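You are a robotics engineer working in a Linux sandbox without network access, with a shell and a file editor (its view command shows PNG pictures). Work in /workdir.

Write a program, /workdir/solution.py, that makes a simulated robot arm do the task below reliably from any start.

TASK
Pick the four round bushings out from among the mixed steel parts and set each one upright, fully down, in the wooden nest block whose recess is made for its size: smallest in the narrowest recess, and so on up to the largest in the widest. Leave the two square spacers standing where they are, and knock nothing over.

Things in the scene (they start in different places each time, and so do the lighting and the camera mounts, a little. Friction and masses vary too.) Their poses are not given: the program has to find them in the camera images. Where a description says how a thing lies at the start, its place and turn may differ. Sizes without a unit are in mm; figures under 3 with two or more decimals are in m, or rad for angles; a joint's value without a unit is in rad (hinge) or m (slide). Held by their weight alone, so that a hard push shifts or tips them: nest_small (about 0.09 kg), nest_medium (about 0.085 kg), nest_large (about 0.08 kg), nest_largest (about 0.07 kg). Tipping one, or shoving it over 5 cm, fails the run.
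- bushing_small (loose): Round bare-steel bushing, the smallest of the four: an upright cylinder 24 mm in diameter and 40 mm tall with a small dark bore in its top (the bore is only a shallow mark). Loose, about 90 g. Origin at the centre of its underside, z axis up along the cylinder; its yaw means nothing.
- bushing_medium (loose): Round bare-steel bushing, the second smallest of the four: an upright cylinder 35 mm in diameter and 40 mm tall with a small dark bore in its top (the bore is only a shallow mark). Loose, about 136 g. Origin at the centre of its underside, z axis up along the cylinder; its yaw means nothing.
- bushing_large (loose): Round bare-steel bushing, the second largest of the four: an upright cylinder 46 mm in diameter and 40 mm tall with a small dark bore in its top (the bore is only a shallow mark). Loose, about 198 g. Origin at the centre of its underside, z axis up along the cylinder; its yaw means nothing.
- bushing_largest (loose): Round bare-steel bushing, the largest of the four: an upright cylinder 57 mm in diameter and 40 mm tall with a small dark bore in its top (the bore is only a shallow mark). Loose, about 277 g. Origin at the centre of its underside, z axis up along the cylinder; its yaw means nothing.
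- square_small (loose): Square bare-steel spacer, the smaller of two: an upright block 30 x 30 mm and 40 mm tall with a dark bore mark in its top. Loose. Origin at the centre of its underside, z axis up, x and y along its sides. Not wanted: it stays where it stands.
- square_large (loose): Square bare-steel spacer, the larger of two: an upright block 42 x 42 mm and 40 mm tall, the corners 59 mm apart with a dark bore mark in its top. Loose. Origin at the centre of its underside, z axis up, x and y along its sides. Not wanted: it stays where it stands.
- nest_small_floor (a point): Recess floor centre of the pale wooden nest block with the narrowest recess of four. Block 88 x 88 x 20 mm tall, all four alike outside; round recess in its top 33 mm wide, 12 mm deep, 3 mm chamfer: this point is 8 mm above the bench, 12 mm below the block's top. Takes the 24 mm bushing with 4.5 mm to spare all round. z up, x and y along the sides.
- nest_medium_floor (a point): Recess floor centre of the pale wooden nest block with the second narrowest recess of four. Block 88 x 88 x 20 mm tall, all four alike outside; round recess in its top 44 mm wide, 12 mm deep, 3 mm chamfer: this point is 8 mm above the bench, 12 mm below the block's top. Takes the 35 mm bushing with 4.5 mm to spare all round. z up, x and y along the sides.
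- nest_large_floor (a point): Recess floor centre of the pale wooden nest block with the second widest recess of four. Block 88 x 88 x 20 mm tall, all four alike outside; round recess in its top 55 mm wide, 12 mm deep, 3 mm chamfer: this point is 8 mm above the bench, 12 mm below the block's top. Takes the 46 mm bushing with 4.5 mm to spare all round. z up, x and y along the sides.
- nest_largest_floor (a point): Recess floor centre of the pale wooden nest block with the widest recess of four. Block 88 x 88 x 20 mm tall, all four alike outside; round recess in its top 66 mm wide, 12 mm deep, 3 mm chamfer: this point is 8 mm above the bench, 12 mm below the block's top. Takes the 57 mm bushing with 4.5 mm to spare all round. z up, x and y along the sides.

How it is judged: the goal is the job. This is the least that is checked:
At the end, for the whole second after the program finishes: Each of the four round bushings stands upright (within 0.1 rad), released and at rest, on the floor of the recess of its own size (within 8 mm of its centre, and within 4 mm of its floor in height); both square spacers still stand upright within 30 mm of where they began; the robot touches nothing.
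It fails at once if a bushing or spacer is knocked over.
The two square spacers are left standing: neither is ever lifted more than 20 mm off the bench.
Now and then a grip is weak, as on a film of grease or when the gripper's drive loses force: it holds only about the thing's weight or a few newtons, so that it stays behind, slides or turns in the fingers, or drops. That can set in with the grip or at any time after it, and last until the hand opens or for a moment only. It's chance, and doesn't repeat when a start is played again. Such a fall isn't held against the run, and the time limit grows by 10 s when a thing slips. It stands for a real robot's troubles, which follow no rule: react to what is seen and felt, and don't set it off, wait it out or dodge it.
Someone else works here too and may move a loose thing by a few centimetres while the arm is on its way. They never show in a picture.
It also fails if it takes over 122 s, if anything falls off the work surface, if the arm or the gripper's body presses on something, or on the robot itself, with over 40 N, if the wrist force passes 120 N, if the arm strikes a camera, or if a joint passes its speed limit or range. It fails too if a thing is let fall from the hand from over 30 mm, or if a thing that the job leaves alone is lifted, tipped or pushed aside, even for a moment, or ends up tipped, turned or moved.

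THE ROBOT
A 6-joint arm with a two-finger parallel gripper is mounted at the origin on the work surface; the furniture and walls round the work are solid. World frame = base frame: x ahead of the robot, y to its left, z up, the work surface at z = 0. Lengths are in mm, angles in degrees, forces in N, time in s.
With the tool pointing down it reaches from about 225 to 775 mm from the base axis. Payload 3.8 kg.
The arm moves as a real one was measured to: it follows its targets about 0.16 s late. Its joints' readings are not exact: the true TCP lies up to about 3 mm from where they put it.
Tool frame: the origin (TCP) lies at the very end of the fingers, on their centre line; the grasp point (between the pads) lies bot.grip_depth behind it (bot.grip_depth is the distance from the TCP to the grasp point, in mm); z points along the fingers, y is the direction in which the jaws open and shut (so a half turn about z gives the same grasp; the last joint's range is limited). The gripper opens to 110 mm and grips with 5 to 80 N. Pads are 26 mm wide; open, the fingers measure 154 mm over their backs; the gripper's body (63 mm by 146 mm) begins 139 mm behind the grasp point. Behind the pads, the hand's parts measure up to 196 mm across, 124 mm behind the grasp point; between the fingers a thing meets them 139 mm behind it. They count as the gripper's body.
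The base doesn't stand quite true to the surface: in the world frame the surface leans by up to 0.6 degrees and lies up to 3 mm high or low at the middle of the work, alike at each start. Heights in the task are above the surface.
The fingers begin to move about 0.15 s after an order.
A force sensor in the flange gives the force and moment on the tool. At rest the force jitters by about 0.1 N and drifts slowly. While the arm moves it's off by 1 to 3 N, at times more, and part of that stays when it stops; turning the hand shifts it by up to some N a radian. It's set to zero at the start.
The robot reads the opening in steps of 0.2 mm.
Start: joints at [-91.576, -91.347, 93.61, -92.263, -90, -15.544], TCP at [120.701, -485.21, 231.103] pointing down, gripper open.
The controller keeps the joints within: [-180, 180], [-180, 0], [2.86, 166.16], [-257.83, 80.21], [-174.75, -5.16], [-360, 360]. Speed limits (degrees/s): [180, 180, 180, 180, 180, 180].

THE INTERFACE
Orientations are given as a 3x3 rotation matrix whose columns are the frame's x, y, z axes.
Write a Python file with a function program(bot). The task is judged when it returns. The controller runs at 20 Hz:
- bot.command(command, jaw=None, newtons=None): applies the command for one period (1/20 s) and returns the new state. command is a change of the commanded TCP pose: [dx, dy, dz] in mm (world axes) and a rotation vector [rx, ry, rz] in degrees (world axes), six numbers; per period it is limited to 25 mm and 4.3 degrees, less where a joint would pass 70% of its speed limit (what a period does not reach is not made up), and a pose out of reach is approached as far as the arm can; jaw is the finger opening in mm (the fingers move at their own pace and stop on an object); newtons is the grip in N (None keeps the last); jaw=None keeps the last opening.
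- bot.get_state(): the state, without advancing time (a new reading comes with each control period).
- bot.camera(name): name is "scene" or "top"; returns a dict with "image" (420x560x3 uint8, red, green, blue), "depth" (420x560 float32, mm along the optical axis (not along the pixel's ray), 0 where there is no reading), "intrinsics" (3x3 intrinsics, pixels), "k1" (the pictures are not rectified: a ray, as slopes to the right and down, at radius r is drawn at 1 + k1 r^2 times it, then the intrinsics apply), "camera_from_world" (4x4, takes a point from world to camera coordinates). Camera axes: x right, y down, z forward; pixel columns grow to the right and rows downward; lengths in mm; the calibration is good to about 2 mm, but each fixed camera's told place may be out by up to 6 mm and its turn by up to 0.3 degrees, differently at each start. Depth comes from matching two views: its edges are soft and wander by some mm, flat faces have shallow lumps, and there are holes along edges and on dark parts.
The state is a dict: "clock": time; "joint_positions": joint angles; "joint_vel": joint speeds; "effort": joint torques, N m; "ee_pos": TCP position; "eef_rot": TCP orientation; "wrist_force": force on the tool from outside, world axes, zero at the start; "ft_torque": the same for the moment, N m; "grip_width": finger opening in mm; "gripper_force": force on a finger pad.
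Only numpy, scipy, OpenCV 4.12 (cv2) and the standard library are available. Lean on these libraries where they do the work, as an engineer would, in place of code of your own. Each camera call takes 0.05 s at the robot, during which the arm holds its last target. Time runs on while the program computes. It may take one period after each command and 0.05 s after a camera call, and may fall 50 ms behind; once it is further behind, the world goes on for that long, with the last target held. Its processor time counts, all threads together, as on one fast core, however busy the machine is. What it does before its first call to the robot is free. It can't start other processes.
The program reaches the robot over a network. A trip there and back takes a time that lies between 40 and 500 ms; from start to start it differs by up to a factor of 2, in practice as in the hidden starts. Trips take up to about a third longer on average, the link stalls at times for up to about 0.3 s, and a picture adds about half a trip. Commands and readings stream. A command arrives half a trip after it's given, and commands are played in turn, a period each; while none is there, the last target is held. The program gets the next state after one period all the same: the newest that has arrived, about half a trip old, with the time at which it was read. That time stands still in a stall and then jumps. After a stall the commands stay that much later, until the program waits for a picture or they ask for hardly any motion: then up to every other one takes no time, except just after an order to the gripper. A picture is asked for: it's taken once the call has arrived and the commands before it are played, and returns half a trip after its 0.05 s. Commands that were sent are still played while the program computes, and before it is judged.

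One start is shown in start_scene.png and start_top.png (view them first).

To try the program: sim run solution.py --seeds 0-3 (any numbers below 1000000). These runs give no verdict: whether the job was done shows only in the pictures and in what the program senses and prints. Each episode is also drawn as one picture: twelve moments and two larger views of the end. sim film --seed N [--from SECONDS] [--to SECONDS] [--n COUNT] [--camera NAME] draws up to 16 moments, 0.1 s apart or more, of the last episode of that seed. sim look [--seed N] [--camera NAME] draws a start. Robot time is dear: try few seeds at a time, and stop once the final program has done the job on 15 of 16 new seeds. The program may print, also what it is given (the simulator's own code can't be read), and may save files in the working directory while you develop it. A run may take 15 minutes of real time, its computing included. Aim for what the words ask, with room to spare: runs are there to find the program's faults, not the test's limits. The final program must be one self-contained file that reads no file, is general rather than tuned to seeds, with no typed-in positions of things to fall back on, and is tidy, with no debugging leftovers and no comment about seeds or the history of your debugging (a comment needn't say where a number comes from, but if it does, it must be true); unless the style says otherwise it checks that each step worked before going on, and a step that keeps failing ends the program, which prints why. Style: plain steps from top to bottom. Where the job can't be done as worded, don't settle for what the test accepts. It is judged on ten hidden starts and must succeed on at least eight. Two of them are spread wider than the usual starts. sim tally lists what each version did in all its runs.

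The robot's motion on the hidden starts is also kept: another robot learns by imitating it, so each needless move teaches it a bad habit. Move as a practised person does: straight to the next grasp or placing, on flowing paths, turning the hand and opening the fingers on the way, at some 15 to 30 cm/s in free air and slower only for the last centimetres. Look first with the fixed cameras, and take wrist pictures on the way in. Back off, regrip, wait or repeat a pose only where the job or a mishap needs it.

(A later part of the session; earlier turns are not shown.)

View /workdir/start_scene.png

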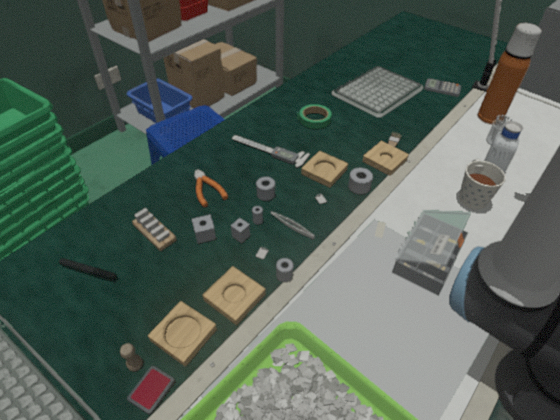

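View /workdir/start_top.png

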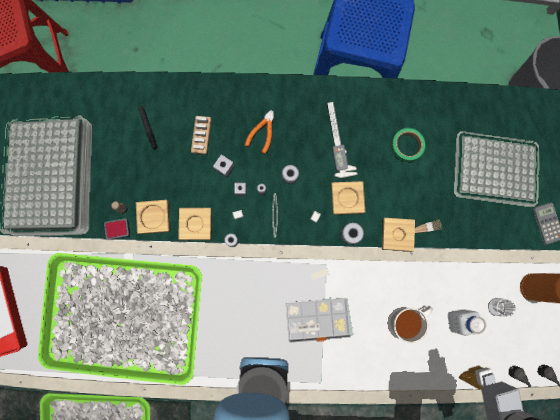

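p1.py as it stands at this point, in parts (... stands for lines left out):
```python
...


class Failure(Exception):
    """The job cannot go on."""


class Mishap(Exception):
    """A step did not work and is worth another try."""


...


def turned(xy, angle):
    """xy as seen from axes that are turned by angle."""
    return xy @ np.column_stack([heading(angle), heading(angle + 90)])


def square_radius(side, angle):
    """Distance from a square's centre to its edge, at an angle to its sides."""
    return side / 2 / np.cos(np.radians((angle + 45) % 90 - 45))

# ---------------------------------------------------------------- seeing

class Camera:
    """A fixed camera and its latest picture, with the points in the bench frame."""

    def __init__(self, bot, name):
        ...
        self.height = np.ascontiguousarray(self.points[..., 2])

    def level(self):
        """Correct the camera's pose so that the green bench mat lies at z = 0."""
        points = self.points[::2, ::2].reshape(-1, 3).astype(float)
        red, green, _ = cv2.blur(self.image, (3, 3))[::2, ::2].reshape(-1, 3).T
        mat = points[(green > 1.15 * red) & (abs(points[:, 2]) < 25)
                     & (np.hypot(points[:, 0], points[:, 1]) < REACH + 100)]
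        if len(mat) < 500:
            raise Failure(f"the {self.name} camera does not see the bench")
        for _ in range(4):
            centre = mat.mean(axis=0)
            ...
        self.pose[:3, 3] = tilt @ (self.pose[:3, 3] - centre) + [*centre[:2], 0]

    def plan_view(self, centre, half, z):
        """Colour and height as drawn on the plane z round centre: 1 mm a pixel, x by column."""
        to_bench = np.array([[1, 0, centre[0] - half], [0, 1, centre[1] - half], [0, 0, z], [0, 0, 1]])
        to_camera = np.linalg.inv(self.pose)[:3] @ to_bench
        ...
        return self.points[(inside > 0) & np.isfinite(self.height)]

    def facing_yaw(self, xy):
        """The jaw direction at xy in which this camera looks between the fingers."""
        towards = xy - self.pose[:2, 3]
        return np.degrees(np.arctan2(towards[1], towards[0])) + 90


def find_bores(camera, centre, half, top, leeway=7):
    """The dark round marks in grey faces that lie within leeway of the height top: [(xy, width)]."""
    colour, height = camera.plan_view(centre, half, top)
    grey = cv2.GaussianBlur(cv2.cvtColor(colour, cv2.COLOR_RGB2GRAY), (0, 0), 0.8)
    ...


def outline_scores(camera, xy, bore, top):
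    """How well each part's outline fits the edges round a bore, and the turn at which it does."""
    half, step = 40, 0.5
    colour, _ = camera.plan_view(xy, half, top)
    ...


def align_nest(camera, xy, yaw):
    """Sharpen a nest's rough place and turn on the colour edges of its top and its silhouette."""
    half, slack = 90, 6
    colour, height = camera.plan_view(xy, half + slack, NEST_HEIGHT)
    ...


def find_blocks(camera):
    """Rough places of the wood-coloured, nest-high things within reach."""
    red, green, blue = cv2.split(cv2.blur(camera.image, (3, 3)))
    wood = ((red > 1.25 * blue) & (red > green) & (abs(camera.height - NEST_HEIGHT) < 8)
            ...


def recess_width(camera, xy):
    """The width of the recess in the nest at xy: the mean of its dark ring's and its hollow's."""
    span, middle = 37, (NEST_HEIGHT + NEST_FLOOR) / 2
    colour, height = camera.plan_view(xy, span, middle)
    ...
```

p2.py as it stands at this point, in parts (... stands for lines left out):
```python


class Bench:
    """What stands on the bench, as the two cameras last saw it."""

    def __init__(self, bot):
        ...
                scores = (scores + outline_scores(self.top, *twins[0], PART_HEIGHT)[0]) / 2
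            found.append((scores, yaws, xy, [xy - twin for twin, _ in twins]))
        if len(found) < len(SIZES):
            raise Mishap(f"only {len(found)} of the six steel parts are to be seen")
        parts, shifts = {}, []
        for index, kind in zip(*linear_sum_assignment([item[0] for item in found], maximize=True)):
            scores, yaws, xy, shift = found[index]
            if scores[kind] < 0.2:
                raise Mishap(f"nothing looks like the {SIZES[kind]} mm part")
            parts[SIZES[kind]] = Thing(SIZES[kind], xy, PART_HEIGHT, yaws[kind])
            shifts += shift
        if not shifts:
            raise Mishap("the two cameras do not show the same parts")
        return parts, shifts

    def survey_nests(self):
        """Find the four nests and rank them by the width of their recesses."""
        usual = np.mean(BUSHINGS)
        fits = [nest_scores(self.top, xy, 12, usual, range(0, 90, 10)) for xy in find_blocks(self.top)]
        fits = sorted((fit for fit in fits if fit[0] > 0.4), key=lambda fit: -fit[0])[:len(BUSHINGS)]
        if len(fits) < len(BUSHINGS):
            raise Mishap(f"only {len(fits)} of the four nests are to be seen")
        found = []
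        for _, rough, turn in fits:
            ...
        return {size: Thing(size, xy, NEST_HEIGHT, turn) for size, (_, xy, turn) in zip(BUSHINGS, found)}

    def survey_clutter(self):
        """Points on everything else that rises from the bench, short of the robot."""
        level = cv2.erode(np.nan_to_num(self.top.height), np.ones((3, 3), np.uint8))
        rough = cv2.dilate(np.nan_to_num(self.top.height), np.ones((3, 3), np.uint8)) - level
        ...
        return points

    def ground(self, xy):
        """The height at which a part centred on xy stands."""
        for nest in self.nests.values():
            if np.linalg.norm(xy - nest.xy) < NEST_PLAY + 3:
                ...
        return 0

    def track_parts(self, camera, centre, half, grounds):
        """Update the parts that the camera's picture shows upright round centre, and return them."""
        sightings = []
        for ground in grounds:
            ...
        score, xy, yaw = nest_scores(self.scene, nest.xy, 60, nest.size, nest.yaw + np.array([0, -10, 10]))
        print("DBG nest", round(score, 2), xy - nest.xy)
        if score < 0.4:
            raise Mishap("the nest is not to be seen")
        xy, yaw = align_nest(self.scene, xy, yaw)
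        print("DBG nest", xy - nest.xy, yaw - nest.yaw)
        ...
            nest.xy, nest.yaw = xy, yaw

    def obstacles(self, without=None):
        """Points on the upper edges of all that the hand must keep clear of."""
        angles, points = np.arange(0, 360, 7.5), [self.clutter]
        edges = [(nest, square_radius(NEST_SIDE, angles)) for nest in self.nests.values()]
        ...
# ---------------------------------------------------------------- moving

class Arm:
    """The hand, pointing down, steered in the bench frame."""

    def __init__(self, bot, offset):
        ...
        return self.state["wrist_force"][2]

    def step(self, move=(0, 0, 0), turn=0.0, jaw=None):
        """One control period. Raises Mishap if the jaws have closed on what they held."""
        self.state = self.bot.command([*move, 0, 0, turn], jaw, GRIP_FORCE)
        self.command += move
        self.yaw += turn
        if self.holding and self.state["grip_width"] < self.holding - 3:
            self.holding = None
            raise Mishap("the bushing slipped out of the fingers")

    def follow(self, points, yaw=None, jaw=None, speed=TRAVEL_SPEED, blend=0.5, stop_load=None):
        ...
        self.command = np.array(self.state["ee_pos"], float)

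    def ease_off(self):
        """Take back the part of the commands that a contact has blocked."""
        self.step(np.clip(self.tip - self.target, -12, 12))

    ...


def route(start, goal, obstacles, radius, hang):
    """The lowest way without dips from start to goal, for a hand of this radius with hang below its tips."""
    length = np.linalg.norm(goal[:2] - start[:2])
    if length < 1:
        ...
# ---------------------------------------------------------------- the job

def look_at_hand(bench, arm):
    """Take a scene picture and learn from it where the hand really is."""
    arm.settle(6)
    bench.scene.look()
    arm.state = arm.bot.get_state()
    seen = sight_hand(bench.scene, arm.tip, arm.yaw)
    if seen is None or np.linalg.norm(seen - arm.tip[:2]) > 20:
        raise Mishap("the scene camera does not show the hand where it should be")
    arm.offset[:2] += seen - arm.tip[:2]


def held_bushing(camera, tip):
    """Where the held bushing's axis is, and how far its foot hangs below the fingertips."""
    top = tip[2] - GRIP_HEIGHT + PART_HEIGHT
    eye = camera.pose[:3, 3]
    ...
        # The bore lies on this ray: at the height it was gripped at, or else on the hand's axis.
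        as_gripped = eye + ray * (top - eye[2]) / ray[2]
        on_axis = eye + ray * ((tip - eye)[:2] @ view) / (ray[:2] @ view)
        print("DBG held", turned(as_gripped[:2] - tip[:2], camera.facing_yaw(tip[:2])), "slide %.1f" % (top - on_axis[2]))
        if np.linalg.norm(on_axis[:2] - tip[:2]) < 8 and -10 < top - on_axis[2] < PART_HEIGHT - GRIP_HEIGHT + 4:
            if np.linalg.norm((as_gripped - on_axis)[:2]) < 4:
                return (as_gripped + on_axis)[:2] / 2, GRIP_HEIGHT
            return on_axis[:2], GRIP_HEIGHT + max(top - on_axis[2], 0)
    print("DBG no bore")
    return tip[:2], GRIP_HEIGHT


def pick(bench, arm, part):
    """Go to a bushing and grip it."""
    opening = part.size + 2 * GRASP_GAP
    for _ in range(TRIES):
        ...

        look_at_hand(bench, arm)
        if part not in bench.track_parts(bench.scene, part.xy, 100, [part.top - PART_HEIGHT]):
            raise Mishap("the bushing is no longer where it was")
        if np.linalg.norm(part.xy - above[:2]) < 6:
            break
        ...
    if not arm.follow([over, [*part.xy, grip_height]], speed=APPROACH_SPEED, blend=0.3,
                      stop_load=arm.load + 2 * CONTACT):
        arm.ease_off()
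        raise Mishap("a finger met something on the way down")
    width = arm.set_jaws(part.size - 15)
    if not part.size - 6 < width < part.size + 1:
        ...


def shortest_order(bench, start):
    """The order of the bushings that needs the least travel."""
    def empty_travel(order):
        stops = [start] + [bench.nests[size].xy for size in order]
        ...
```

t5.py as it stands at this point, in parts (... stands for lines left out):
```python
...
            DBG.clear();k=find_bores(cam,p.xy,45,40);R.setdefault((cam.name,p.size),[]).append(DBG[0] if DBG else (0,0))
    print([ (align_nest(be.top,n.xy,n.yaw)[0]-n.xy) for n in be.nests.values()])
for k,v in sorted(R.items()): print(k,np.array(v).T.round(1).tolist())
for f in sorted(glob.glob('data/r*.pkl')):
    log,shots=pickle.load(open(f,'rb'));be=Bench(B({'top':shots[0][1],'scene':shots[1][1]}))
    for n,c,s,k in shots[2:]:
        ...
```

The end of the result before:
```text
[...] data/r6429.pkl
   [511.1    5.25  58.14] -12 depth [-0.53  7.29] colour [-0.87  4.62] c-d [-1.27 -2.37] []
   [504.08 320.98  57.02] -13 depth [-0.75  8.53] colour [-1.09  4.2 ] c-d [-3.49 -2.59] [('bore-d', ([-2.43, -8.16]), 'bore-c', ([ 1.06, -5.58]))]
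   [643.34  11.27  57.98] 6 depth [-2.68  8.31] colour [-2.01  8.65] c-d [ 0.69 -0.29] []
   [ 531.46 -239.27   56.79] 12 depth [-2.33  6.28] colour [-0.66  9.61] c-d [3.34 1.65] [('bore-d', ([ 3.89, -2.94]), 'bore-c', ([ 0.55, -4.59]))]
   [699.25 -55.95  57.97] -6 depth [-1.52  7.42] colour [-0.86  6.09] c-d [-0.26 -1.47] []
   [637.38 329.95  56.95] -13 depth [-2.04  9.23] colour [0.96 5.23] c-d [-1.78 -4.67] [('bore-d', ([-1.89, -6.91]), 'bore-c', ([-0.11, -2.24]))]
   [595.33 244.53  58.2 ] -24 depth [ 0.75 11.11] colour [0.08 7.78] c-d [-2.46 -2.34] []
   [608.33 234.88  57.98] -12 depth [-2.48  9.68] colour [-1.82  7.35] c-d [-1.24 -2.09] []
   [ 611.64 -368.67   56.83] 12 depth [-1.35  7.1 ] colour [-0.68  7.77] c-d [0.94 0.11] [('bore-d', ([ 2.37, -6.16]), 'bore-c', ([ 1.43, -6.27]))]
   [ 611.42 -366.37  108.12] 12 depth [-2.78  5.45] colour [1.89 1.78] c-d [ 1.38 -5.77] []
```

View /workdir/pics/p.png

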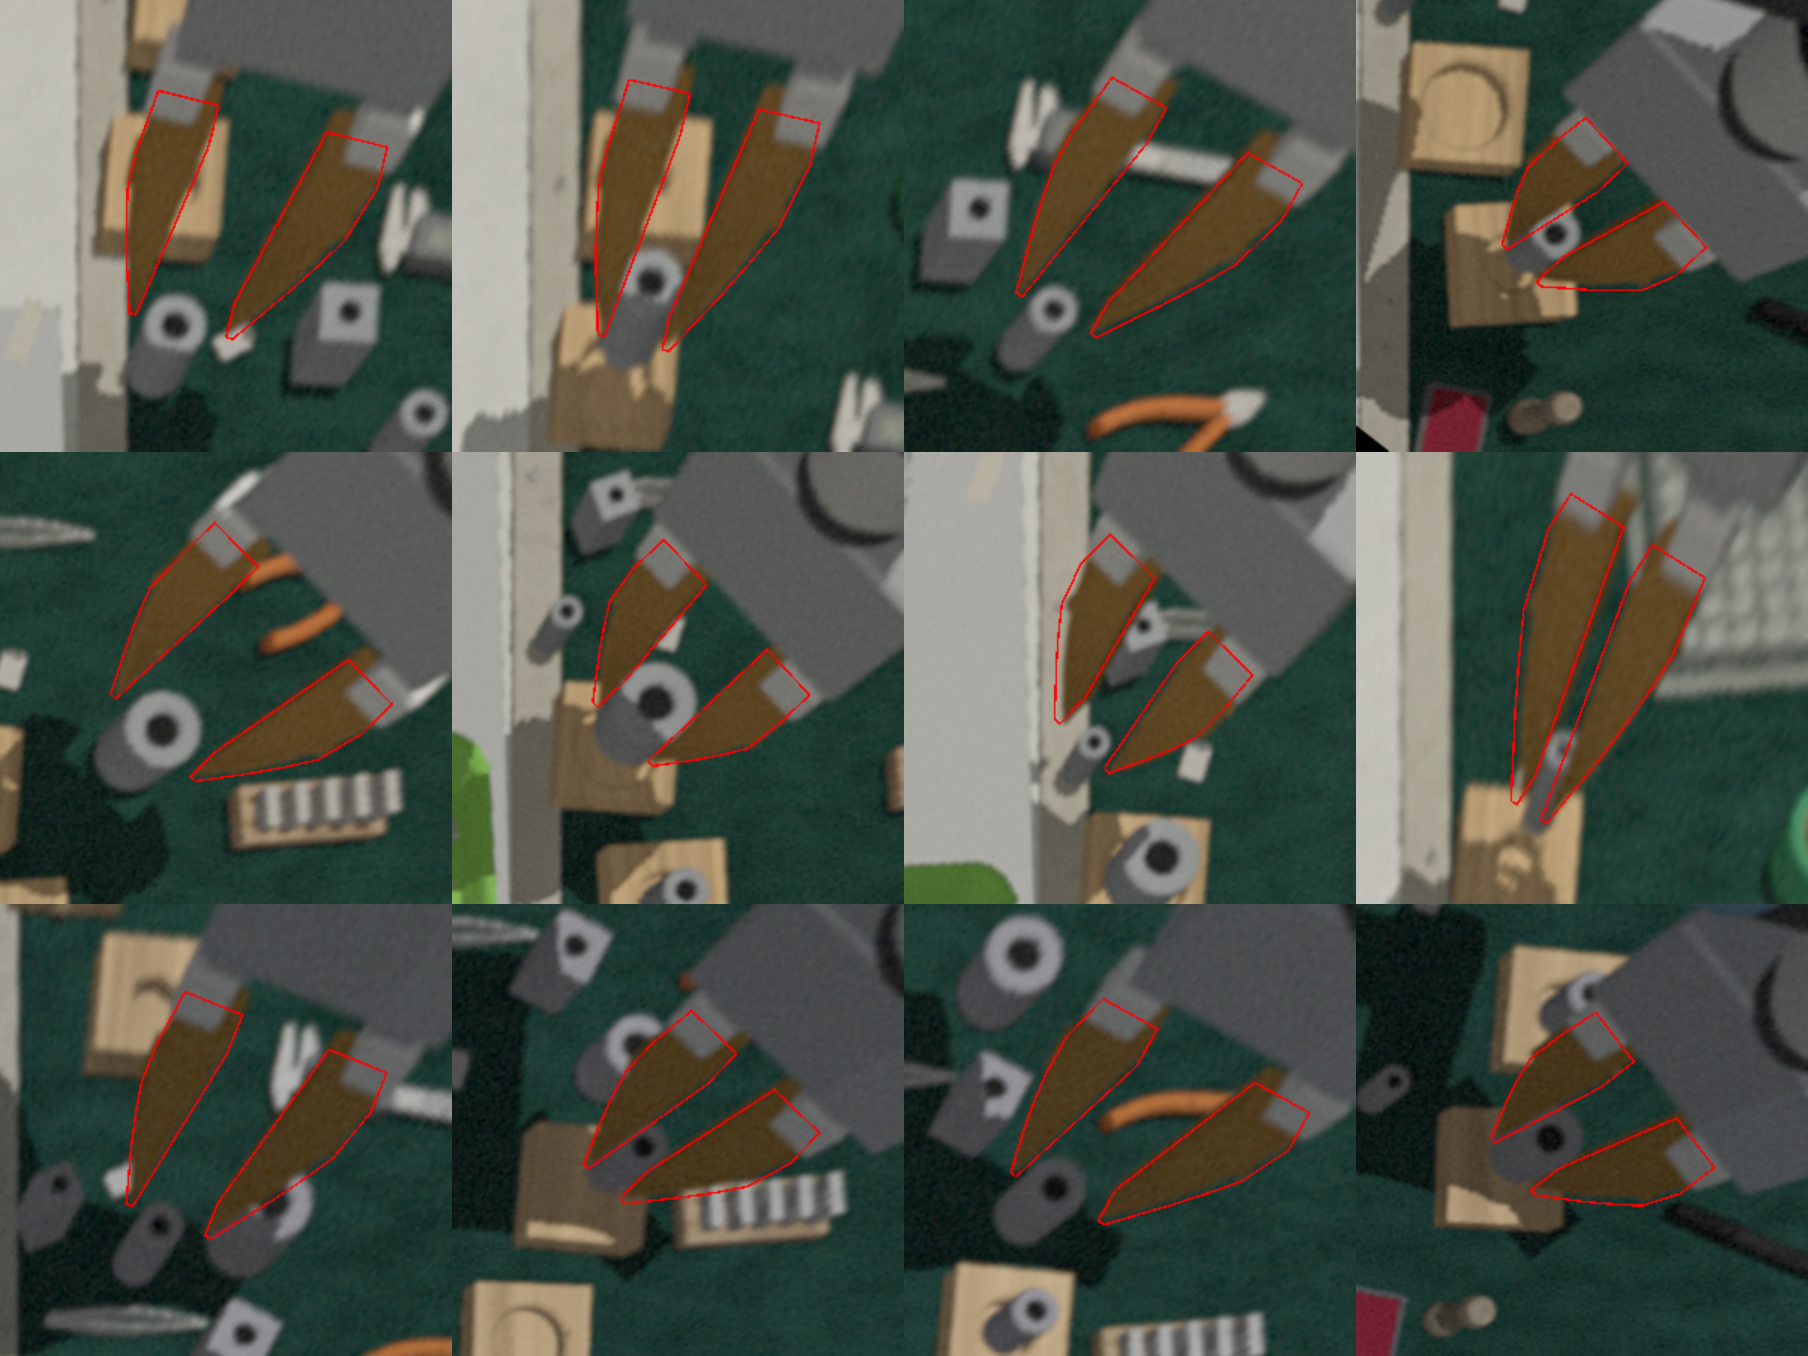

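```bash
cd /workdir; cat > solution.py <<'E'
"""Set four round bushings into the wooden nests of their size.

Positions are kept in a bench frame: x and y as the scene camera sees them, z the
height above the bench. The cameras' places are known less exactly than the bushings
fit, so before every grasp and every placing the scene camera measures the hand and
its target in one picture. Lengths are in mm, angles in degrees, forces in N.
"""
from dataclasses import dataclass
from itertools import permutations

import cv2
import numpy as np
from scipy import ndimage
from scipy.optimize import linear_sum_assignment
from scipy.spatial import ConvexHull
from scipy.spatial.transform import Rotation

cv2.setNumThreads(1)

# The things
BUSHINGS = (24, 35, 46, 57)
SPACERS = (30, 42)
SIZES = BUSHINGS + SPACERS
PART_HEIGHT = 40
BORE_SHARE = 0.37  # a bore's width as a share of its part's
NEST_SIDE, NEST_HEIGHT, NEST_FLOOR, NEST_PLAY = 88, 20, 8, 4.5

# The robot. Heights on the hand count from the fingertips.
PERIOD = 0.05
REACH = 800
FINGER_WIDTH = 26
FINGER_HEIGHTS, FINGER_THICKNESS = (0, 20, 40, 60, 80, 112), (5, 14, 23, 31, 38, 38)
BODY_FACE, BODY_BAND = 24, (178, 215)  # the body's broad face: its distance from the axis, and a band on it

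# The way of working
TRAVEL_SPEED, CLIMB_SPEED, APPROACH_SPEED, TOUCH_SPEED = 270, 200, 100, 10
TURN_RATE = 60
GRIP_FORCE = 30
GRIP_HEIGHT = 19  # fingertips above a bushing's foot
GRASP_GAP, RELEASE_GAP = 11, 7  # between each finger and the bushing
HEADROOM = 18
CONTACT = 3.0
TRIES = 4


class Failure(Exception):
    """The job cannot go on."""


class Mishap(Exception):
    """A step did not work and is worth another try."""


@dataclass(eq=False)
class Thing:
    """A part or a nest. size is the part's width, or that of the bushing which the nest takes."""
    size: int
    xy: np.ndarray
    top: float
    yaw: float = 0.0


def heading(angle):
    return np.array([np.cos(np.radians(angle)), np.sin(np.radians(angle))])


def bearing(vector):
    return np.degrees(np.arctan2(vector[1], vector[0]))


def turned(xy, angle):
    """xy as seen from axes that are turned by angle."""
    return xy @ np.column_stack([heading(angle), heading(angle + 90)])


def square_radius(side, angle):
    """Distance from a square's centre to its edge, at an angle to its sides."""
    return side / 2 / np.cos(np.radians((angle + 45) % 90 - 45))


# ---------------------------------------------------------------- seeing

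class Camera:
    """A fixed camera and its latest picture, with the points in the bench frame."""

    def __init__(self, bot, name):
        self.bot, self.name = bot, name
        shot = bot.camera(name)
        self.intrinsics = np.asarray(shot["intrinsics"], float)
        self.distortion = np.array([shot["k1"], 0, 0, 0], float)
        self.pose = np.linalg.inv(shot["camera_from_world"])
        rows, cols = shot["depth"].shape
        slopes, _ = cv2.initInverseRectificationMap(
            self.intrinsics, self.distortion, None, np.eye(3), (cols, rows), cv2.CV_32FC2)
        self.rays = np.dstack([slopes, np.ones((rows, cols), np.float32)])
        self.take(shot)
        self.level()
        self.take(shot)

    @property
    def eye(self):
        return self.pose[:3, 3]

    def look(self):
        self.take(self.bot.camera(self.name))

    def take(self, shot):
        self.image = shot["image"]
        depth = np.where(shot["depth"] > 0, shot["depth"], np.float32(np.nan))
        self.points = cv2.transform(self.rays * depth[..., None], self.pose[:3])
        self.height = np.ascontiguousarray(self.points[..., 2])

    def level(self):
        """Correct the camera's pose so that the green bench mat lies at z = 0."""
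        points = self.points[::2, ::2].reshape(-1, 3).astype(float)
        red, green, _ = cv2.blur(self.image, (3, 3))[::2, ::2].reshape(-1, 3).T
        mat = points[(green > 1.15 * red) & (abs(points[:, 2]) < 25)
                     & (np.hypot(points[:, 0], points[:, 1]) < REACH + 100)]
        if len(mat) < 500:
            raise Mishap(f"the {self.name} camera does not see the bench")
        for _ in range(4):
            centre = mat.mean(axis=0)
            slope = np.linalg.lstsq((mat - centre)[:, :2], (mat - centre)[:, 2], rcond=None)[0]
            off = (mat - centre) @ [*-slope, 1]
            mat = mat[abs(off) < 2.5 * off.std()]
        tilt = Rotation.align_vectors([[0, 0, 1]], [[*-slope, 1]])[0].as_matrix()
        self.pose[:3, :3] = tilt @ self.pose[:3, :3]
        self.pose[:3, 3] = tilt @ (self.eye - centre) + [*centre[:2], 0]

    def plan_view(self, centre, half, z):
        """Colour and height as drawn on the plane z round centre: 1 mm a pixel, x by column."""
        to_bench = np.array([[1, 0, centre[0] - half], [0, 1, centre[1] - half], [0, 0, z], [0, 0, 1]])
        to_camera = np.linalg.inv(self.pose)[:3] @ to_bench
        pixels, _ = cv2.initUndistortRectifyMap(self.intrinsics, self.distortion, np.linalg.inv(to_camera),
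                                                np.eye(3), (2 * half + 1,) * 2, cv2.CV_32FC2)
        colour = cv2.remap(self.image, pixels, None, cv2.INTER_LINEAR).astype(np.float32)
        return colour, cv2.remap(self.height, pixels, None, cv2.INTER_NEAREST, borderValue=np.nan)

    def onto_plane(self, points, z):
        """Where the lines of sight to the points meet the plane z."""
        rays = np.asarray(points) - self.eye
        return self.eye[:2] + rays[..., :2] * (z - self.eye[2]) / rays[..., 2:]

    def points_near(self, centre, half):
        inside = cv2.inRange(self.points, (centre[0] - half, centre[1] - half, -20),
                             (centre[0] + half, centre[1] + half, 600))
        return self.points[(inside > 0) & np.isfinite(self.height)]

    def facing_yaw(self, xy):
        """The jaw direction at xy in which this camera looks between the fingers."""
        return bearing(xy - self.eye[:2]) + 90

    def has_view_of(self, part):
        """Whether nothing comes between the camera and the part's top."""
        _, height = self.plan_view(part.xy, part.size // 2 + 4, part.top)
        return np.mean(height < part.top + 15) > 0.9


def edge_map(colour):
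    """The strength of the colour edges, alike in light and in shadow."""
    shade = cv2.GaussianBlur(np.log(colour + 20), (0, 0), 1)
    slopes = cv2.magnitude(cv2.Sobel(shade, -1, 1, 0), cv2.Sobel(shade, -1, 0, 1))
    return cv2.transform(slopes, np.ones((1, 3))) ** 0.7


def fit_outlines(edges, shapes, slack):
    """Slide the convex outlines of shapes, given from the map's middle, onto the edges: (score, shift)."""
    half = len(edges) // 2 - slack
    drawing = np.zeros((2 * half + 1,) * 2, np.uint8)
    hulls = [cv2.convexHull(np.rint(16 * (shape + half)).astype(np.int32)) for shape in shapes]
    cv2.polylines(drawing, hulls, True, 255, 1, cv2.LINE_AA, shift=4)
    fit = cv2.matchTemplate(edges, np.float32(drawing / drawing.sum()), cv2.TM_CCORR)
    _, score, _, spot = cv2.minMaxLoc(cv2.resize(fit, None, fx=3, fy=3, interpolation=cv2.INTER_CUBIC))
    return score, (np.array(spot) - 1) / 3 - slack


def bore_detector():
    settings = cv2.SimpleBlobDetector_Params()
    settings.minThreshold, settings.maxThreshold, settings.thresholdStep = 20, 230, 10
    settings.minRepeatability, settings.minDistBetweenBlobs = 3, 4
    settings.minArea, settings.maxArea = 8, 700
    settings.minInertiaRatio, settings.minConvexity = 0.3, 0.85
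    return cv2.SimpleBlobDetector_create(settings)


def find_bores(camera, centre, half, top, leeway=7):
    """The dark round marks in grey faces that lie within leeway of the height top: [(xy, width)]."""
    colour, height = camera.plan_view(centre, half, top)
    grey = cv2.GaussianBlur(cv2.cvtColor(colour, cv2.COLOR_RGB2GRAY), (0, 0), 0.8)
    grey[abs(height - top) > leeway + 20] = 255
    rim = heading(np.arange(0, 360, 15)).T
    bores = []
    for blob in bore_detector().detect(np.uint8(100 * np.log(grey / 22 + 1))):
        rings = [blob.pt + radius * rim for radius in (blob.size / 4, blob.size / 2, blob.size / 2 + 3)]
        cols, rows = np.clip(np.rint(rings), 0, 2 * half).astype(int).transpose(2, 0, 1)
        face = np.median(colour[rows[2], cols[2]], axis=0)
        off = height[rows, cols] - top
        off = off[np.isfinite(off)]
        if len(off) > 10 and abs(np.median(off)) < leeway and np.ptp(face) < 0.25 * face.max():
            bores.append((centre + blob.pt - half, blob.size))
    return bores


def outline_scores(camera, xy, bore, top):
    """How well each part's outline fits the edges round a bore, and the turn at which it does."""
    half, step = 40, 0.5
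    colour, _ = camera.plan_view(xy, half, top)
    angles, turns = np.arange(0, 360, 5), np.arange(0, 90, 3)
    polar = cv2.warpPolar(np.log(colour + 20), (int(half / step), len(angles)), (half, half), half, cv2.INTER_LINEAR)
    edges = np.linalg.norm(ndimage.gaussian_filter(polar, (0.5, 1.5, 0), order=(0, 1, 0)), axis=2)
    edges = np.sqrt(edges / edges.max())
    scores, yaws = [], []
    for size in SIZES:
        outline = square_radius(size, angles - turns[:, None]) if size in SPACERS else np.full((1, 1), size / 2)
        on, within = (edges[np.arange(len(angles)), np.rint(r / step).astype(int)] for r in (outline, 0.72 * outline))
        fit = (on - within).mean(axis=1)
        scores.append(fit.max() - 0.2 * max(abs(bore - BORE_SHARE * size) - 4, 0))
        yaws.append(turns[fit.argmax()])
    return np.array(scores), yaws


def find_blocks(camera):
    """Rough places of the wood-coloured, nest-high things within reach."""
    red, green, blue = cv2.split(cv2.blur(camera.image, (3, 3)))
    wood = ((red > 1.25 * blue) & (red > green) & (abs(camera.height - NEST_HEIGHT) < 8)
            & (np.hypot(camera.points[..., 0], camera.points[..., 1]) < REACH + NEST_SIDE))
    cell, n = 4, 250
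    cols, rows = np.rint(camera.points[wood][:, :2] / cell).astype(int).T + n
    plan = np.zeros((2 * n + 1,) * 2, np.float32)
    plan[rows, cols] = 1
    plan = cv2.GaussianBlur(cv2.blur(plan, (NEST_SIDE // cell + 1,) * 2), (0, 0), 2)
    rows, cols = np.nonzero((plan == ndimage.maximum_filter(plan, 17)) & (plan > 0.25))
    return (np.column_stack([cols, rows]) - n) * float(cell)


def match_nest(camera, centre, half, size, yaws):
    """Where within half of centre the heights fit a nest best: (score up to 1, xy, yaw)."""
    cell, arm = 3, 24
    n = half // cell + arm
    points = camera.points_near(centre, n * cell)
    points = points[points[:, 2] < NEST_HEIGHT + 8]
    cols, rows = np.rint((points[:, :2] - centre) / cell).astype(int).T + n
    votes, count = np.zeros((2, 2 * n + 1, 2 * n + 1), np.float32)
    np.add.at(votes, (rows, cols), np.clip((points[:, 2] - 14.5) / 3, -1, 1))
    np.add.at(count, (rows, cols), 1)
    votes, seen = votes / np.maximum(count, 1), np.minimum(count, 1)
    grid = np.dstack(np.meshgrid(*[np.arange(-arm, arm + 1) * cell] * 2))
    recess = np.linalg.norm(grid, axis=-1) < size / 2 + NEST_PLAY + 1
    fits = []
    for yaw in yaws:
        # +1 on the top face, -1 in the recess and just outside the block
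        outside = abs(turned(grid, yaw)).max(axis=-1) - NEST_SIDE / 2
        template = np.float32(np.where((outside < 0) & ~recess, 1, -1) * (outside < 10))
        fit = (cv2.matchTemplate(votes, template, cv2.TM_CCORR)
               / (cv2.matchTemplate(seen, abs(template), cv2.TM_CCORR) + 30))
        _, score, _, spot = cv2.minMaxLoc(fit)
        fits.append((score, centre + (np.array(spot) + arm - n) * cell, yaw))
    return max(fits, key=lambda fit: fit[0])


def align_nest(camera, xy, yaw):
    """Sharpen a nest's rough place and turn on the colour edges of its top and its silhouette."""
    slack = 6
    colour, height = camera.plan_view(xy, 90 + slack, NEST_HEIGHT)
    edges = edge_map(colour)
    hidden = cv2.dilate(np.uint8(height > NEST_HEIGHT + 10), np.ones((9, 9), np.uint8)) > 0
    edges[hidden] = edges[~hidden].mean()
    fits = []
    for turn in yaw + np.arange(-6, 7, 1.5):
        top = NEST_SIDE / np.sqrt(2) * heading(turn + np.arange(45, 360, 90)).T
        foot = camera.onto_plane([[*corner, 0] for corner in xy + top], NEST_HEIGHT) - xy
        fits.append((*fit_outlines(edges, [top, np.vstack([top, foot])], slack), turn))
    _, shift, turn = max(fits, key=lambda fit: fit[0])
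    return xy + shift, turn


def recess_width(camera, xy):
    """The width of the recess in the nest at xy: the mean of its dark ring's and its hollow's."""
    span, middle = 37, (NEST_HEIGHT + NEST_FLOOR) / 2
    colour, height = camera.plan_view(xy, span, middle)
    radius = np.rint(np.hypot(*np.mgrid[-span:span + 1, -span:span + 1]))
    shades = ndimage.mean(np.log(colour.mean(axis=2) + 20), radius, np.arange(span + 1))
    ring = 10 + ndimage.gaussian_filter1d(shades, 2, order=2)[10:-1].argmax()
    hollow = span * np.sqrt(np.mean(height[radius < span] < middle))
    return ring + hollow


def sight_hand(camera, tip, yaw, opening):
    """Where the hand's axis is in the picture, given fingertips near tip.

    The depth of the body's broad face gives its distance, the fingers' outlines its place across the view.
    """
    jaws, front = heading(yaw), heading(yaw + 90)
    front *= np.sign(front @ (camera.eye - tip)[:2])
    points = camera.points_near(tip[:2], 90) - tip
    ahead = points[:, :2] @ front - BODY_FACE
    face = ahead[(abs(ahead) < 22) & (abs(points[:, :2] @ jaws) < 55)
                 & (points[:, 2] > BODY_BAND[0]) & (points[:, 2] < BODY_BAND[1])]
    if len(face) < 60:
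        raise Mishap("the scene camera does not show the hand where it should be")
    xy = tip[:2] + np.median(face) * front

    slack, plane = 16, tip[2] + 60
    fingers = []
    for side in (-1, 1):
        corners = [[*(xy + side * (opening / 2 + out) * jaws + edge * FINGER_WIDTH / 2 * front), tip[2] + up]
                   for up, thickness in zip(FINGER_HEIGHTS, FINGER_THICKNESS)
                   for out in (0, thickness) for edge in (-1, 1)]
        fingers.append(camera.onto_plane(corners, plane) - xy)
    colour, _ = camera.plan_view(xy, int(np.abs(fingers).max()) + 2 + slack, plane)
    _, shift = fit_outlines(edge_map(colour), fingers, slack)
    across = heading(camera.facing_yaw(xy))
    return xy + jaws * (shift @ across) / (jaws @ across)


def sight_held(camera, tip):
    """Where the held bushing's axis is, and how far its foot hangs below the fingertips."""
    top = tip[2] - GRIP_HEIGHT + PART_HEIGHT
    view = heading(camera.facing_yaw(tip[:2]) - 90)
    for bore, _ in find_bores(camera, tip[:2], 50, top - 6, leeway=20):
        # The bore lies on this ray: at the height it was gripped at, or, if it has slid, on the hand's axis.
        ray = np.array([*bore, top - 6]) - camera.eye
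        as_gripped = camera.onto_plane(camera.eye + ray, top)
        on_axis = camera.eye + ray * ((tip - camera.eye)[:2] @ view) / (ray[:2] @ view)
        slide = top - on_axis[2]
        print("DBG held", turned(as_gripped - tip[:2], camera.facing_yaw(tip[:2])), "slide %.1f" % slide)
        if np.linalg.norm(on_axis[:2] - tip[:2]) < 6 and -14 < slide < PART_HEIGHT - GRIP_HEIGHT + 4:
            if np.linalg.norm(as_gripped - on_axis[:2]) < 4:
                return (as_gripped + on_axis[:2]) / 2, GRIP_HEIGHT
            return on_axis[:2], GRIP_HEIGHT + slide
    print("DBG no bore")
    return tip[:2], GRIP_HEIGHT


class Bench:
    """What stands on the bench, as the two cameras last saw it."""

    def __init__(self, bot):
        self.top, self.scene = Camera(bot, "top"), Camera(bot, "scene")
        self.parts, self.disagreement = self.survey_parts()
        self.top.pose[:2, 3] += self.disagreement
        self.top.points[..., :2] += self.disagreement
        self.nests = self.survey_nests()
        self.clutter = self.survey_clutter()

    def survey_parts(self):
        """Find the six parts and tell them apart; also say how far the cameras disagree on their places."""
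        found = []
        for xy, bore in find_bores(self.scene, np.array([REACH - 250, 0]), 550, PART_HEIGHT):
            scores, yaws = outline_scores(self.scene, xy, bore, PART_HEIGHT)
            twins = [twin for twin in find_bores(self.top, xy, 45, PART_HEIGHT, leeway=12)
                     if np.linalg.norm(twin[0] - xy) < 28]
            if twins:
                scores = (scores + outline_scores(self.top, *twins[0], PART_HEIGHT)[0]) / 2
            found.append((scores, yaws, xy, [xy - twin for twin, _ in twins]))
        if len(found) < len(SIZES):
            raise Mishap(f"only {len(found)} of the six steel parts are to be seen")
        parts, shifts = {}, []
        for index, kind in zip(*linear_sum_assignment([item[0] for item in found], maximize=True)):
            scores, yaws, xy, shift = found[index]
            if scores[kind] < 0.2:
                raise Mishap(f"nothing looks like the {SIZES[kind]} mm part")
            parts[SIZES[kind]] = Thing(SIZES[kind], xy, PART_HEIGHT, yaws[kind])
            shifts += shift
        if not shifts:
            raise Mishap("the two cameras do not show the same parts")
        return parts, np.median(shifts, axis=0)

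    def survey_nests(self):
        """Find the four nests and rank them by the width of their recesses."""
        fits = [match_nest(self.top, xy, 12, np.mean(BUSHINGS), range(0, 90, 10)) for xy in find_blocks(self.top)]
        fits = sorted((fit for fit in fits if fit[0] > 0.4), key=lambda fit: -fit[0])[:len(BUSHINGS)]
        if len(fits) < len(BUSHINGS):
            raise Mishap(f"only {len(fits)} of the four nests are to be seen")
        found = []
        for _, rough, turn in fits:
            from_above, turn = align_nest(self.top, rough, turn)
            xy, turn = align_nest(self.scene, from_above, turn)
            found.append((2 * recess_width(self.top, from_above) + recess_width(self.scene, xy), xy, turn))
        found.sort(key=lambda item: item[0])
        return {size: Thing(size, xy, NEST_HEIGHT, turn) for size, (_, xy, turn) in zip(BUSHINGS, found)}

    def survey_clutter(self):
        """Points on everything else that rises from the bench, short of the robot."""
        height, patch = np.nan_to_num(self.top.height), np.ones((3, 3), np.uint8)
        low, high = cv2.erode(height, patch), cv2.dilate(height, patch)
        points = self.top.points[(low > 10) & (low < 200) & (high - low < 30)][::2]
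        for part in self.parts.values():
            points = points[np.linalg.norm(points[:, :2] - part.xy, axis=1) > 0.71 * part.size + 8]
        for nest in self.nests.values():
            points = points[abs(turned(points[:, :2] - nest.xy, nest.yaw)).max(axis=1) > NEST_SIDE / 2 + 8]
        # Thin rims and caps read too low, so tall things get a wider berth.
        points[:, 2] = np.minimum(1.3 * points[:, 2], 200)
        return points

    def ground(self, xy):
        """The height at which a part centred on xy stands."""
        for nest in self.nests.values():
            if np.linalg.norm(xy - nest.xy) < NEST_PLAY + 3:
                return NEST_FLOOR
            if abs(turned(xy - nest.xy, nest.yaw)).max() < NEST_SIDE / 2:
                return NEST_HEIGHT
        return 0

    def is_seated(self, part):
        return (part.top == NEST_FLOOR + PART_HEIGHT
                and np.linalg.norm(part.xy - self.nests[part.size].xy) < NEST_PLAY + 3)

    def track_parts(self, camera, centre, half, grounds=(0, NEST_FLOOR, NEST_HEIGHT)):
        """Update the parts that the camera's picture shows upright round centre, and return them."""
        sightings = []
        for ground in grounds:
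            top = ground + PART_HEIGHT
            for xy, bore in find_bores(camera, centre, half, top):
                if self.ground(xy) != ground:
                    continue
                scores, yaws = outline_scores(camera, xy, bore, top)
                for part, score, yaw in zip(map(self.parts.get, SIZES), scores, yaws):
                    in_place = np.linalg.norm(xy - part.xy) < 6 and score > 0
                    if in_place or score > max(0.2, scores.max() - 0.05):
                        sightings.append((score + in_place, part, xy, top, yaw))
        seen = []
        for _, part, xy, top, yaw in sorted(sightings, key=lambda item: -item[0]):
            if part not in seen and all(np.linalg.norm(xy - other.xy) > 20 for other in seen):
                part.xy, part.top, part.yaw = xy, top, yaw
                seen.append(part)
        return seen

    def track_nest(self, nest):
        """Update a nest if the scene picture shows that it has been shifted."""
        score, xy, yaw = match_nest(self.scene, nest.xy, 60, nest.size, nest.yaw + np.array([0, -10, 10]))
        if score < 0.4:
            raise Mishap("the nest is not to be seen")
        xy, yaw = align_nest(self.scene, xy, yaw)
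        print("DBG nest", round(score, 2), xy - nest.xy, yaw - nest.yaw)
        if np.linalg.norm(xy - nest.xy) > 3:
            nest.xy, nest.yaw = xy, yaw

    def obstacles(self, without=None):
        """Points on the upper edges of all that the hand must keep clear of."""
        angles, points = np.arange(0, 360, 7.5), [self.clutter]
        edges = [(nest, square_radius(NEST_SIDE, angles)) for nest in self.nests.values()]
        edges += [(part, square_radius(part.size, angles) if part.size in SPACERS else part.size / 2)
                  for part in self.parts.values() if part is not without]
        for thing, radius in edges:
            xy = thing.xy + (radius * heading(angles + thing.yaw)).T
            points.append(np.column_stack([xy, np.full(len(xy), thing.top)]))
        return np.vstack(points)


# ---------------------------------------------------------------- moving

class Arm:
    """The hand, pointing down, steered in the bench frame."""

    def __init__(self, bot, offset):
        self.bot, self.state = bot, bot.get_state()
        self.offset = np.array([*offset, 0.0])  # from the robot's own frame to the bench frame
        self.command = np.array(self.state["ee_pos"], float)
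        self.yaw = bearing(np.asarray(self.state["eef_rot"])[:, 1])
        self.holding = None  # the width of the grip while a bushing is in it

    @property
    def target(self):
        return self.command + self.offset

    @property
    def tip(self):
        return self.state["ee_pos"] + self.offset

    @property
    def width(self):
        return self.state["grip_width"]

    @property
    def load(self):
        return self.state["wrist_force"][2]

    def step(self, move=(0, 0, 0), turn=0.0, jaw=None):
        """One control period."""
        self.state = self.bot.command([*move, 0, 0, turn], jaw, GRIP_FORCE)
        self.command += move
        self.yaw += turn
        if self.holding and self.width < self.holding - 4:
            self.holding = None
            raise Mishap("the bushing slipped out of the fingers")

    def follow(self, points, yaw=None, jaw=None, speed=TRAVEL_SPEED, blend=0.5, stop_load=np.inf):
        """Flow through the points, turning to yaw and setting the jaws on the way sideways.

        Corners are rounded over blend seconds. Returns False if the load passes stop_load on the way.
        """
        path = np.vstack([self.target, *points])
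        legs = np.diff(path, axis=0)
        sideways = np.linalg.norm(legs[:, :2], axis=1) + 1e-6
        turns = (0 if yaw is None else yaw - self.yaw) * sideways / sideways.sum()
        times = np.max([np.linalg.norm(legs, axis=1) / speed, abs(legs[:, 2]) / CLIMB_SPEED,
                        abs(turns) / TURN_RATE], axis=0)
        times = np.cumsum([0, *times + 1e-6])
        poses = np.column_stack([path, np.cumsum([0, *turns])])
        ticks = np.arange(0, times[-1] + PERIOD, PERIOD)
        steps = np.diff([np.interp(ticks, times, values) for values in poses.T], axis=1)
        window = np.hanning(round(blend / PERIOD) + 1)[1:-1]
        steps = np.array([np.convolve(values, window / window.sum()) for values in steps]).T
        for count, step in enumerate(steps):
            clear = np.linalg.norm(self.target[:2] - path[0, :2]) > 10 or count > 0.6 * len(steps)
            self.step(step[:3], step[3], jaw if clear else None)
            if self.load > stop_load:
                return False
        return True

    def settle(self, within):
        """Let the arm catch up with its target; if it cannot, go on from where it is."""
        for _ in range(20):
            if np.linalg.norm(self.tip - self.target) < within:
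                return
            self.step()
        self.command = np.array(self.state["ee_pos"], float)

    def ease_off(self):
        """Take back the part of the commands that a contact has blocked."""
        self.step(np.clip(self.tip - self.target, -12, 12))

    def set_jaws(self, opening):
        """Move the fingers until they have the opening or grip something."""
        still = 0
        for _ in range(30):
            before = self.width
            self.step(jaw=opening)
            pressing = self.state["gripper_force"] > 1 and opening < self.width
            still = still + 1 if pressing and abs(self.width - before) < 0.5 else 0
            if abs(self.width - opening) < 4 or still:
                return


def route(start, goal, obstacles, radius, hang=0):
    """The lowest way without dips from start to goal, for a hand of this radius with hang below its tips."""
    length, direction = np.linalg.norm((goal - start)[:2]), bearing(goal - start)
    if length < 1:
        return [goal]
    along, aside = turned(obstacles[:, :2] - start[:2], direction).T
    span = np.sqrt(np.maximum(radius ** 2 - aside ** 2, 0))
    near = (span > 0) & (along + span > 0) & (along - span < length)
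    heights = obstacles[near, 2] + hang + HEADROOM
    profile = [np.column_stack([np.clip(along[near] + side * span[near], 0, length), heights]) for side in (-1, 1)]
    profile = np.vstack([[[0, -100], [length, -100], [0, start[2]], [length, goal[2]]], *profile])
    corners = profile[ConvexHull(profile).vertices]
    corners = corners[corners[:, 1] > -100]
    return [[*(start[:2] + s * heading(direction)), z] for s, z in corners[corners[:, 0].argsort()]] + [goal]


def choose_yaw(bench, arm, part, tip, opening, freedom=42):
    """A jaw direction at tip with room for the fingers, a view between them and little turning: (yaw, room)."""
    facing = bench.scene.facing_yaw(tip[:2])
    facing += 180 * np.round((arm.yaw - facing) / 180)
    points = bench.obstacles(without=part) - tip
    points = points[(points[:, 2] > -3) & (np.linalg.norm(points[:, :2], axis=1) < 150)]
    backs = opening / 2 + np.interp(points[:, 2], FINGER_HEIGHTS, FINGER_THICKNESS)

    def room(yaw):
        along, aside = abs(turned(points[:, :2], yaw)).T
        return np.hypot(np.maximum(along - backs, 0), np.maximum(aside - FINGER_WIDTH / 2, 0)).min(initial=99)

    def cost(yaw):
        return 15 * max(10 - room(yaw), 0) + max(abs(yaw - facing) - 10, 0) + 0.3 * abs(yaw - arm.yaw)

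    yaws = arm.yaw + np.arange(-180, 180, 2)
    yaw = min(yaws[abs(yaws - facing) <= freedom], key=cost)
    return yaw, room(yaw)


# ---------------------------------------------------------------- the job

def look_at_hand(bench, arm):
    """Take a scene picture and learn from it where the hand really is."""
    arm.settle(6)
    bench.scene.look()
    arm.state = arm.bot.get_state()
    arm.offset[:2] += sight_hand(bench.scene, arm.tip, arm.yaw, arm.width) - arm.tip[:2]


def pick(bench, arm, part):
    """Go to a bushing and grip it."""
    ground = part.top - PART_HEIGHT
    opening = part.size + 2 * GRASP_GAP
    radius = max(opening, arm.width) / 2 + 25
    yaw, _ = choose_yaw(bench, arm, part, [*part.xy, ground + GRIP_HEIGHT], opening)
    above = np.array([*part.xy, part.top + HEADROOM])
    arm.follow(route(arm.target, above, bench.obstacles(), radius), yaw, opening)

    look_at_hand(bench, arm)
    if part not in bench.track_parts(bench.scene, part.xy, 100, [ground]):
        raise Mishap("the bushing is no longer where it was")
    grasp = np.array([*part.xy, ground + GRIP_HEIGHT])
    yaw, room = choose_yaw(bench, arm, part, grasp, opening, freedom=90)
    print("DBG pick", part.xy - above[:2], arm.offset, "yaw %.0f %.0f room %.0f" % (arm.yaw, yaw, room))
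    if room < 1:
        raise Mishap("there is no room for the fingers")

    # The further the hand has to shift or turn, the higher it finishes doing so.
    shift = np.linalg.norm(part.xy - arm.target[:2]) + abs(yaw - arm.yaw) / 2
    over = [*part.xy, part.top + min(6 + shift, HEADROOM + 4)]
    if not arm.follow([over, grasp], yaw, speed=APPROACH_SPEED, blend=0.3, stop_load=arm.load + 2 * CONTACT):
        arm.ease_off()
        raise Mishap("a finger met something on the way down")
    arm.set_jaws(part.size - 15)
    if not part.size - 6 < arm.width < part.size + 1:
        raise Mishap(f"the jaws closed to {arm.width:.0f} mm")
    arm.holding = arm.width


def carry(bench, arm, part, nest):
    """Lift the gripped bushing and bring it over its nest."""
    yaw, _ = choose_yaw(bench, arm, part, [*nest.xy, NEST_FLOOR + GRIP_HEIGHT], part.size + 2 * RELEASE_GAP)
    lifted = arm.target + [0, 0, 28]
    above = np.array([*nest.xy, NEST_HEIGHT + HEADROOM + GRIP_HEIGHT])
    arm.follow([lifted, *route(lifted, above, bench.obstacles(without=part), part.size / 2 + 25, GRIP_HEIGHT)], yaw)


def lower(bench, arm, nest):
    """Lower the held bushing into the nest until it touches; it must be the floor that it touches."""
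    look_at_hand(bench, arm)
    bench.track_nest(nest)
    axis, hang = sight_held(bench.scene, arm.tip)
    goal, seated = nest.xy + arm.tip[:2] - axis, NEST_FLOOR + hang
    over = [*goal, min(arm.target[2], seated + 24)]
    limit = arm.load + CONTACT
    arm.follow([over, [*goal, seated + 1]], speed=APPROACH_SPEED, blend=0.35, stop_load=limit)
    while arm.load <= limit and arm.target[2] > max(NEST_HEIGHT + 1, seated - 10):
        arm.step([0, 0, -TOUCH_SPEED * PERIOD])
    short = arm.tip[2] - seated
    print("DBG touch", arm.load > limit, "%.1f %.1f" % (short, arm.target[2] - seated), arm.offset)
    arm.ease_off()
    if short > 7:
        raise Mishap(f"the bushing stops {short:.0f} mm above the floor of its recess")


def place(bench, arm, part, nest):
    """Set the held bushing down in the nest and let go."""
    for attempt in range(TRIES):
        try:
            lower(bench, arm, nest)
            break
        except Mishap as why:
            if not arm.holding:
                raise
            if attempt == TRIES - 1:
                raise Failure(f"the {part.size} mm bushing does not go into its nest: {why}") from why
            print(f"{part.size} mm bushing: {why}; lifting it for another try")
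            arm.follow([[*arm.target[:2], max(arm.target[2] + 15, NEST_HEIGHT + HEADROOM + GRIP_HEIGHT)]])
    arm.holding = None
    arm.set_jaws(part.size + 2 * RELEASE_GAP)
    part.xy, part.top = nest.xy.copy(), NEST_FLOOR + PART_HEIGHT


def find_again(bench, arm, part):
    """After a mishap, free the hand and see where the bushing stands now."""
    arm.holding = None
    arm.settle(2)
    if arm.state["gripper_force"] > 1:
        arm.set_jaws(min(arm.width + 2 * RELEASE_GAP, 110))
    if arm.target[2] < PART_HEIGHT + 10:
        arm.follow([[*arm.target[:2], NEST_HEIGHT + PART_HEIGHT + 10]])
        arm.settle(6)
    bench.scene.look()
    if part in bench.track_parts(bench.scene, arm.tip[:2], 160):
        return

    # The arm may be hiding it: draw back towards the base and look with both cameras.
    here = arm.target
    raised = np.array([*here[:2], max(here[2], 100)])
    lookout = np.array([*(350 * heading(bearing(here))), 220])
    arm.follow([raised, *route(raised, lookout, bench.obstacles(), arm.width / 2 + 40)])
    for camera in (bench.scene, bench.top):
        arm.settle(6)
        camera.look()
        if part in bench.track_parts(camera, here[:2], 400):
            return
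    raise Failure(f"the {part.size} mm bushing is nowhere to be seen upright")


def seat(bench, arm, size):
    """Bring one bushing into its nest, starting over after a mishap."""
    part, nest = bench.parts[size], bench.nests[size]
    for _ in range(TRIES + 1):
        try:
            print("DBG", size, arm.state["clock"], part.xy, nest.xy)
            pick(bench, arm, part)
            carry(bench, arm, part, nest)
            place(bench, arm, part, nest)
            return
        except Mishap as why:
            print(f"{size} mm bushing: {why}; looking for it again")
            print("DBG", arm.state["clock"])
            find_again(bench, arm, part)
            if bench.is_seated(part):
                return
    raise Failure(f"the {size} mm bushing is not in its nest after {TRIES + 1} tries")


def withdraw_and_check(bench, arm):
    """Lift the hand clear and return the bushings that a camera should see in their nests but does not."""
    arm.follow([[*arm.target[:2], max(arm.target[2], NEST_FLOOR + PART_HEIGHT + 40)]])
    arm.settle(6)
    bushings = [bench.parts[size] for size in BUSHINGS]
    confirmed, in_view = set(), set()
    for camera in (bench.scene, bench.top):
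        camera.look()
        for part in bushings:
            if part not in confirmed:
                if part in bench.track_parts(camera, part.xy, 45, [NEST_FLOOR]) and bench.is_seated(part):
                    confirmed.add(part)
                    print("DBG end", camera.name, part.size, part.xy - bench.nests[part.size].xy)
                elif camera.has_view_of(part):
                    in_view.add(part)
    return [part for part in bushings if part in in_view - confirmed]


def survey(bot):
    for _ in range(TRIES):
        try:
            return Bench(bot)
        except Mishap as why:
            print(f"first look: {why}")
    raise Failure("the parts and nests cannot all be found")


def shortest_order(bench, start):
    """The order of the bushings that needs the least travel."""
    def empty_travel(order):
        stops = [start] + [bench.nests[size].xy for size in order]
        return sum(np.linalg.norm(bench.parts[size].xy - stop) for size, stop in zip(order, stops))
    return min(permutations(BUSHINGS), key=empty_travel)


def do_job(bot):
    bench = survey(bot)
    arm = Arm(bot, bench.disagreement / 2)
    for size in shortest_order(bench, arm.target[:2]):
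        seat(bench, arm, size)
    for _ in range(TRIES):
        astray = withdraw_and_check(bench, arm)
        if not astray:
            return
        for part in astray:
            print(f"{part.size} mm bushing: not seen in its nest; looking for it again")
            find_again(bench, arm, part)
            if not bench.is_seated(part):
                seat(bench, arm, part.size)
    raise Failure("the bushings cannot all be seen in their nests")


def program(bot):
    try:
        do_job(bot)
        print("Done: the four bushings are in their nests.")
    except Failure as why:
        print(f"Stopped: {why}.")
E
cat > t10.py <<'E'
exec(open('t1.py').read().split('for f in')[0].replace("p1.py","solution.py"))
for f in sorted(glob.glob('data/r*.pkl')):
    log,shots=pickle.load(open(f,'rb'));be=Bench(B({'top':shots[0][1],'scene':shots[1][1]}));cam=be.scene;print(f,be.disagreement/2)
    for n,c,s,k in shots[2:]:
        if n!='scene':continue
        yaw=bearing(s['eef_rot'][:,1]);p=s['ee_pos'].copy();t=time.time()
        cam.take(c);p[:2]=sight_hand(cam,p,yaw,s['grip_width']);t=time.time()-t
        print('  ',s['ee_pos'],'%.0f'%(yaw-cam.facing_yaw(p[:2])),p[:2]-s['ee_pos'][:2],round(t,3),s['grip_width'])
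        if s['gripper_force']>5: sight_held(cam,p)
E
python3 t10.py
```

```text
data/r5087.pkl [ 4.33 -4.12]
   [ 509.49 -111.31   58.26] -12 [3.01 0.18] 0.016 68.074
   [ 507.92 -241.28   56.78] -9 [4.84 1.66] 0.014 43.228
DBG held [-0.57 -6.71] slide -5.4
   [691.61 -44.75  57.97] -12 [3.14 1.33] 0.018 56.964
   [558.54 303.79  56.98] -12 [2.44 0.94] 0.015 32.118
DBG held [-0.88 -7.27] slide -11.5
   [659.77 152.58  58.01] -6 [1.85 3.91] 0.018 78.982
   [522.42 180.72  56.81] 3 [3.82 2.08] 0.016 54.136
DBG held [ 0.43 -4.61] slide -6.5
   [473.88  95.68  58.24] 12 [4.03 3.21] 0.013 46.056
   [ 535.23 -388.67   57.09] 12 [3.82 3.95] 0.018 20.806
DBG no bore
   [ 537.06 -390.59  119.68] 12 [3.82 2.53] 0.021 37.976000000000006
data/r5341.pkl [1.57 2.56]
   [581.18 -71.03  58.18] -12 [1.42 2.33] 0.017 56.964
   [663.57 186.52  57.09] -12 [0.39 2.29] 0.016 32.118
DBG held [-1.04 -8.47] slide -9.9
   [683.85  89.86  58.12] -21 [0.7  5.27] 0.018 68.074
   [616.29 302.12  56.93] -12 [-0.27  2.43] 0.015 43.228
DBG held [-0.62 -6.61] slide -9.4
   [533.95 223.89  58.28] 3 [1.63 4.49] 0.016 46.056
   [522.39 246.98  58.01] 3 [0.58 2.01] 0.015 46.056
   [ 586.5  -256.95   56.86] 12 [2.97 4.29] 0.017 20.806
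DBG held [ 2.36 -7.32] slide -5.7
   [662.74 -79.16  58.02] -0 [1.31 2.89] 0.018 78.982
   [ 524.2  -387.62   56.78] 12 [3.84 3.91] 0.019 54.136
DBG held [ 2.58 -6.96] slide -4.9
   [ 521.53 -388.8   107.86] 12 [3.25 3.34] 0.021 70.902
data/r5850.pkl [-4.91 -0.4 ]
   [ 502.34 -183.65   58.35] -9 [-8.3   1.76] 0.011 68.074
   [ 505.16 -234.72   54.08] -8 [-6.85  3.18] 0.01 30.906
   [ 505.2  -234.87  123.92] -8 [-7.08  2.16] 0.011 66.054
   [ 503.41 -180.98   58.59] -9 [-6.98  2.09] 0.011 68.074
   [ 507.77 -344.67   56.74] -6 [-7.02  4.42] 0.01 42.217999999999996
DBG held [ 0.21 -6.96] slide -5.0
   [657.48 -39.68  58.01] -12 [-8.12  1.01] 0.011 46.056
   [ 629.67 -257.92   56.99] 0 [-6.73  4.01] 0.011 19.392
DBG no bore
   [ 652.73 -115.31   58.1 ] -6 [-7.38  1.5 ] 0.012 78.982
   [634.1  264.79  56.99] -12 [-7.6   0.52] 0.01 53.328
DBG held [-0.86 -6.91] slide -8.9
   [552.47 170.8   58.37] 3 [-5.89  3.76] 0.011 56.964
   [515.23 274.77  56.85] -6 [-6.2   0.17] 0.01 30.906
DBG held [-0.52 -6.19] slide -10.1
   [515.35 278.3  106.66] -6 [-7.62  1.56] 0.01 49.086
data/r6429.pkl [-3.02  1.36]
   [511.1    5.25  58.14] -13 [1.01 7.88] 0.011 56.964
   [504.08 320.98  57.02] -12 [-3.31  5.46] 0.009 32.118
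DBG held [-0.15 -8.14] slide -14.8
DBG no bore
   [643.34  11.27  57.98] 6 [-2.27  8.77] 0.012 78.982
   [ 531.46 -239.27   56.79] 12 [0.1  8.08] 0.012 54.338
DBG held [ 1.43 -2.64] slide -2.2
   [699.25 -55.95  57.97] -6 [-1.96  7.14] 0.011 68.074
   [637.38 329.95  56.95] -12 [-3.44  6.86] 0.01 41.81400000000001
DBG held [-0.95 -7.19] slide -9.9
   [595.33 244.53  58.2 ] -24 [-1.86  9.1 ] 0.01 46.056
   [608.33 234.88  57.98] -12 [-3.58  8.59] 0.011 46.056
   [ 611.64 -368.67   56.83] 12 [-0.63  7.66] 0.011 19.392
DBG held [ 2.77 -5.64] slide -3.9
   [ 611.42 -366.37  108.12] 12 [-0.69  7.09] 0.013 37.976000000000006
```

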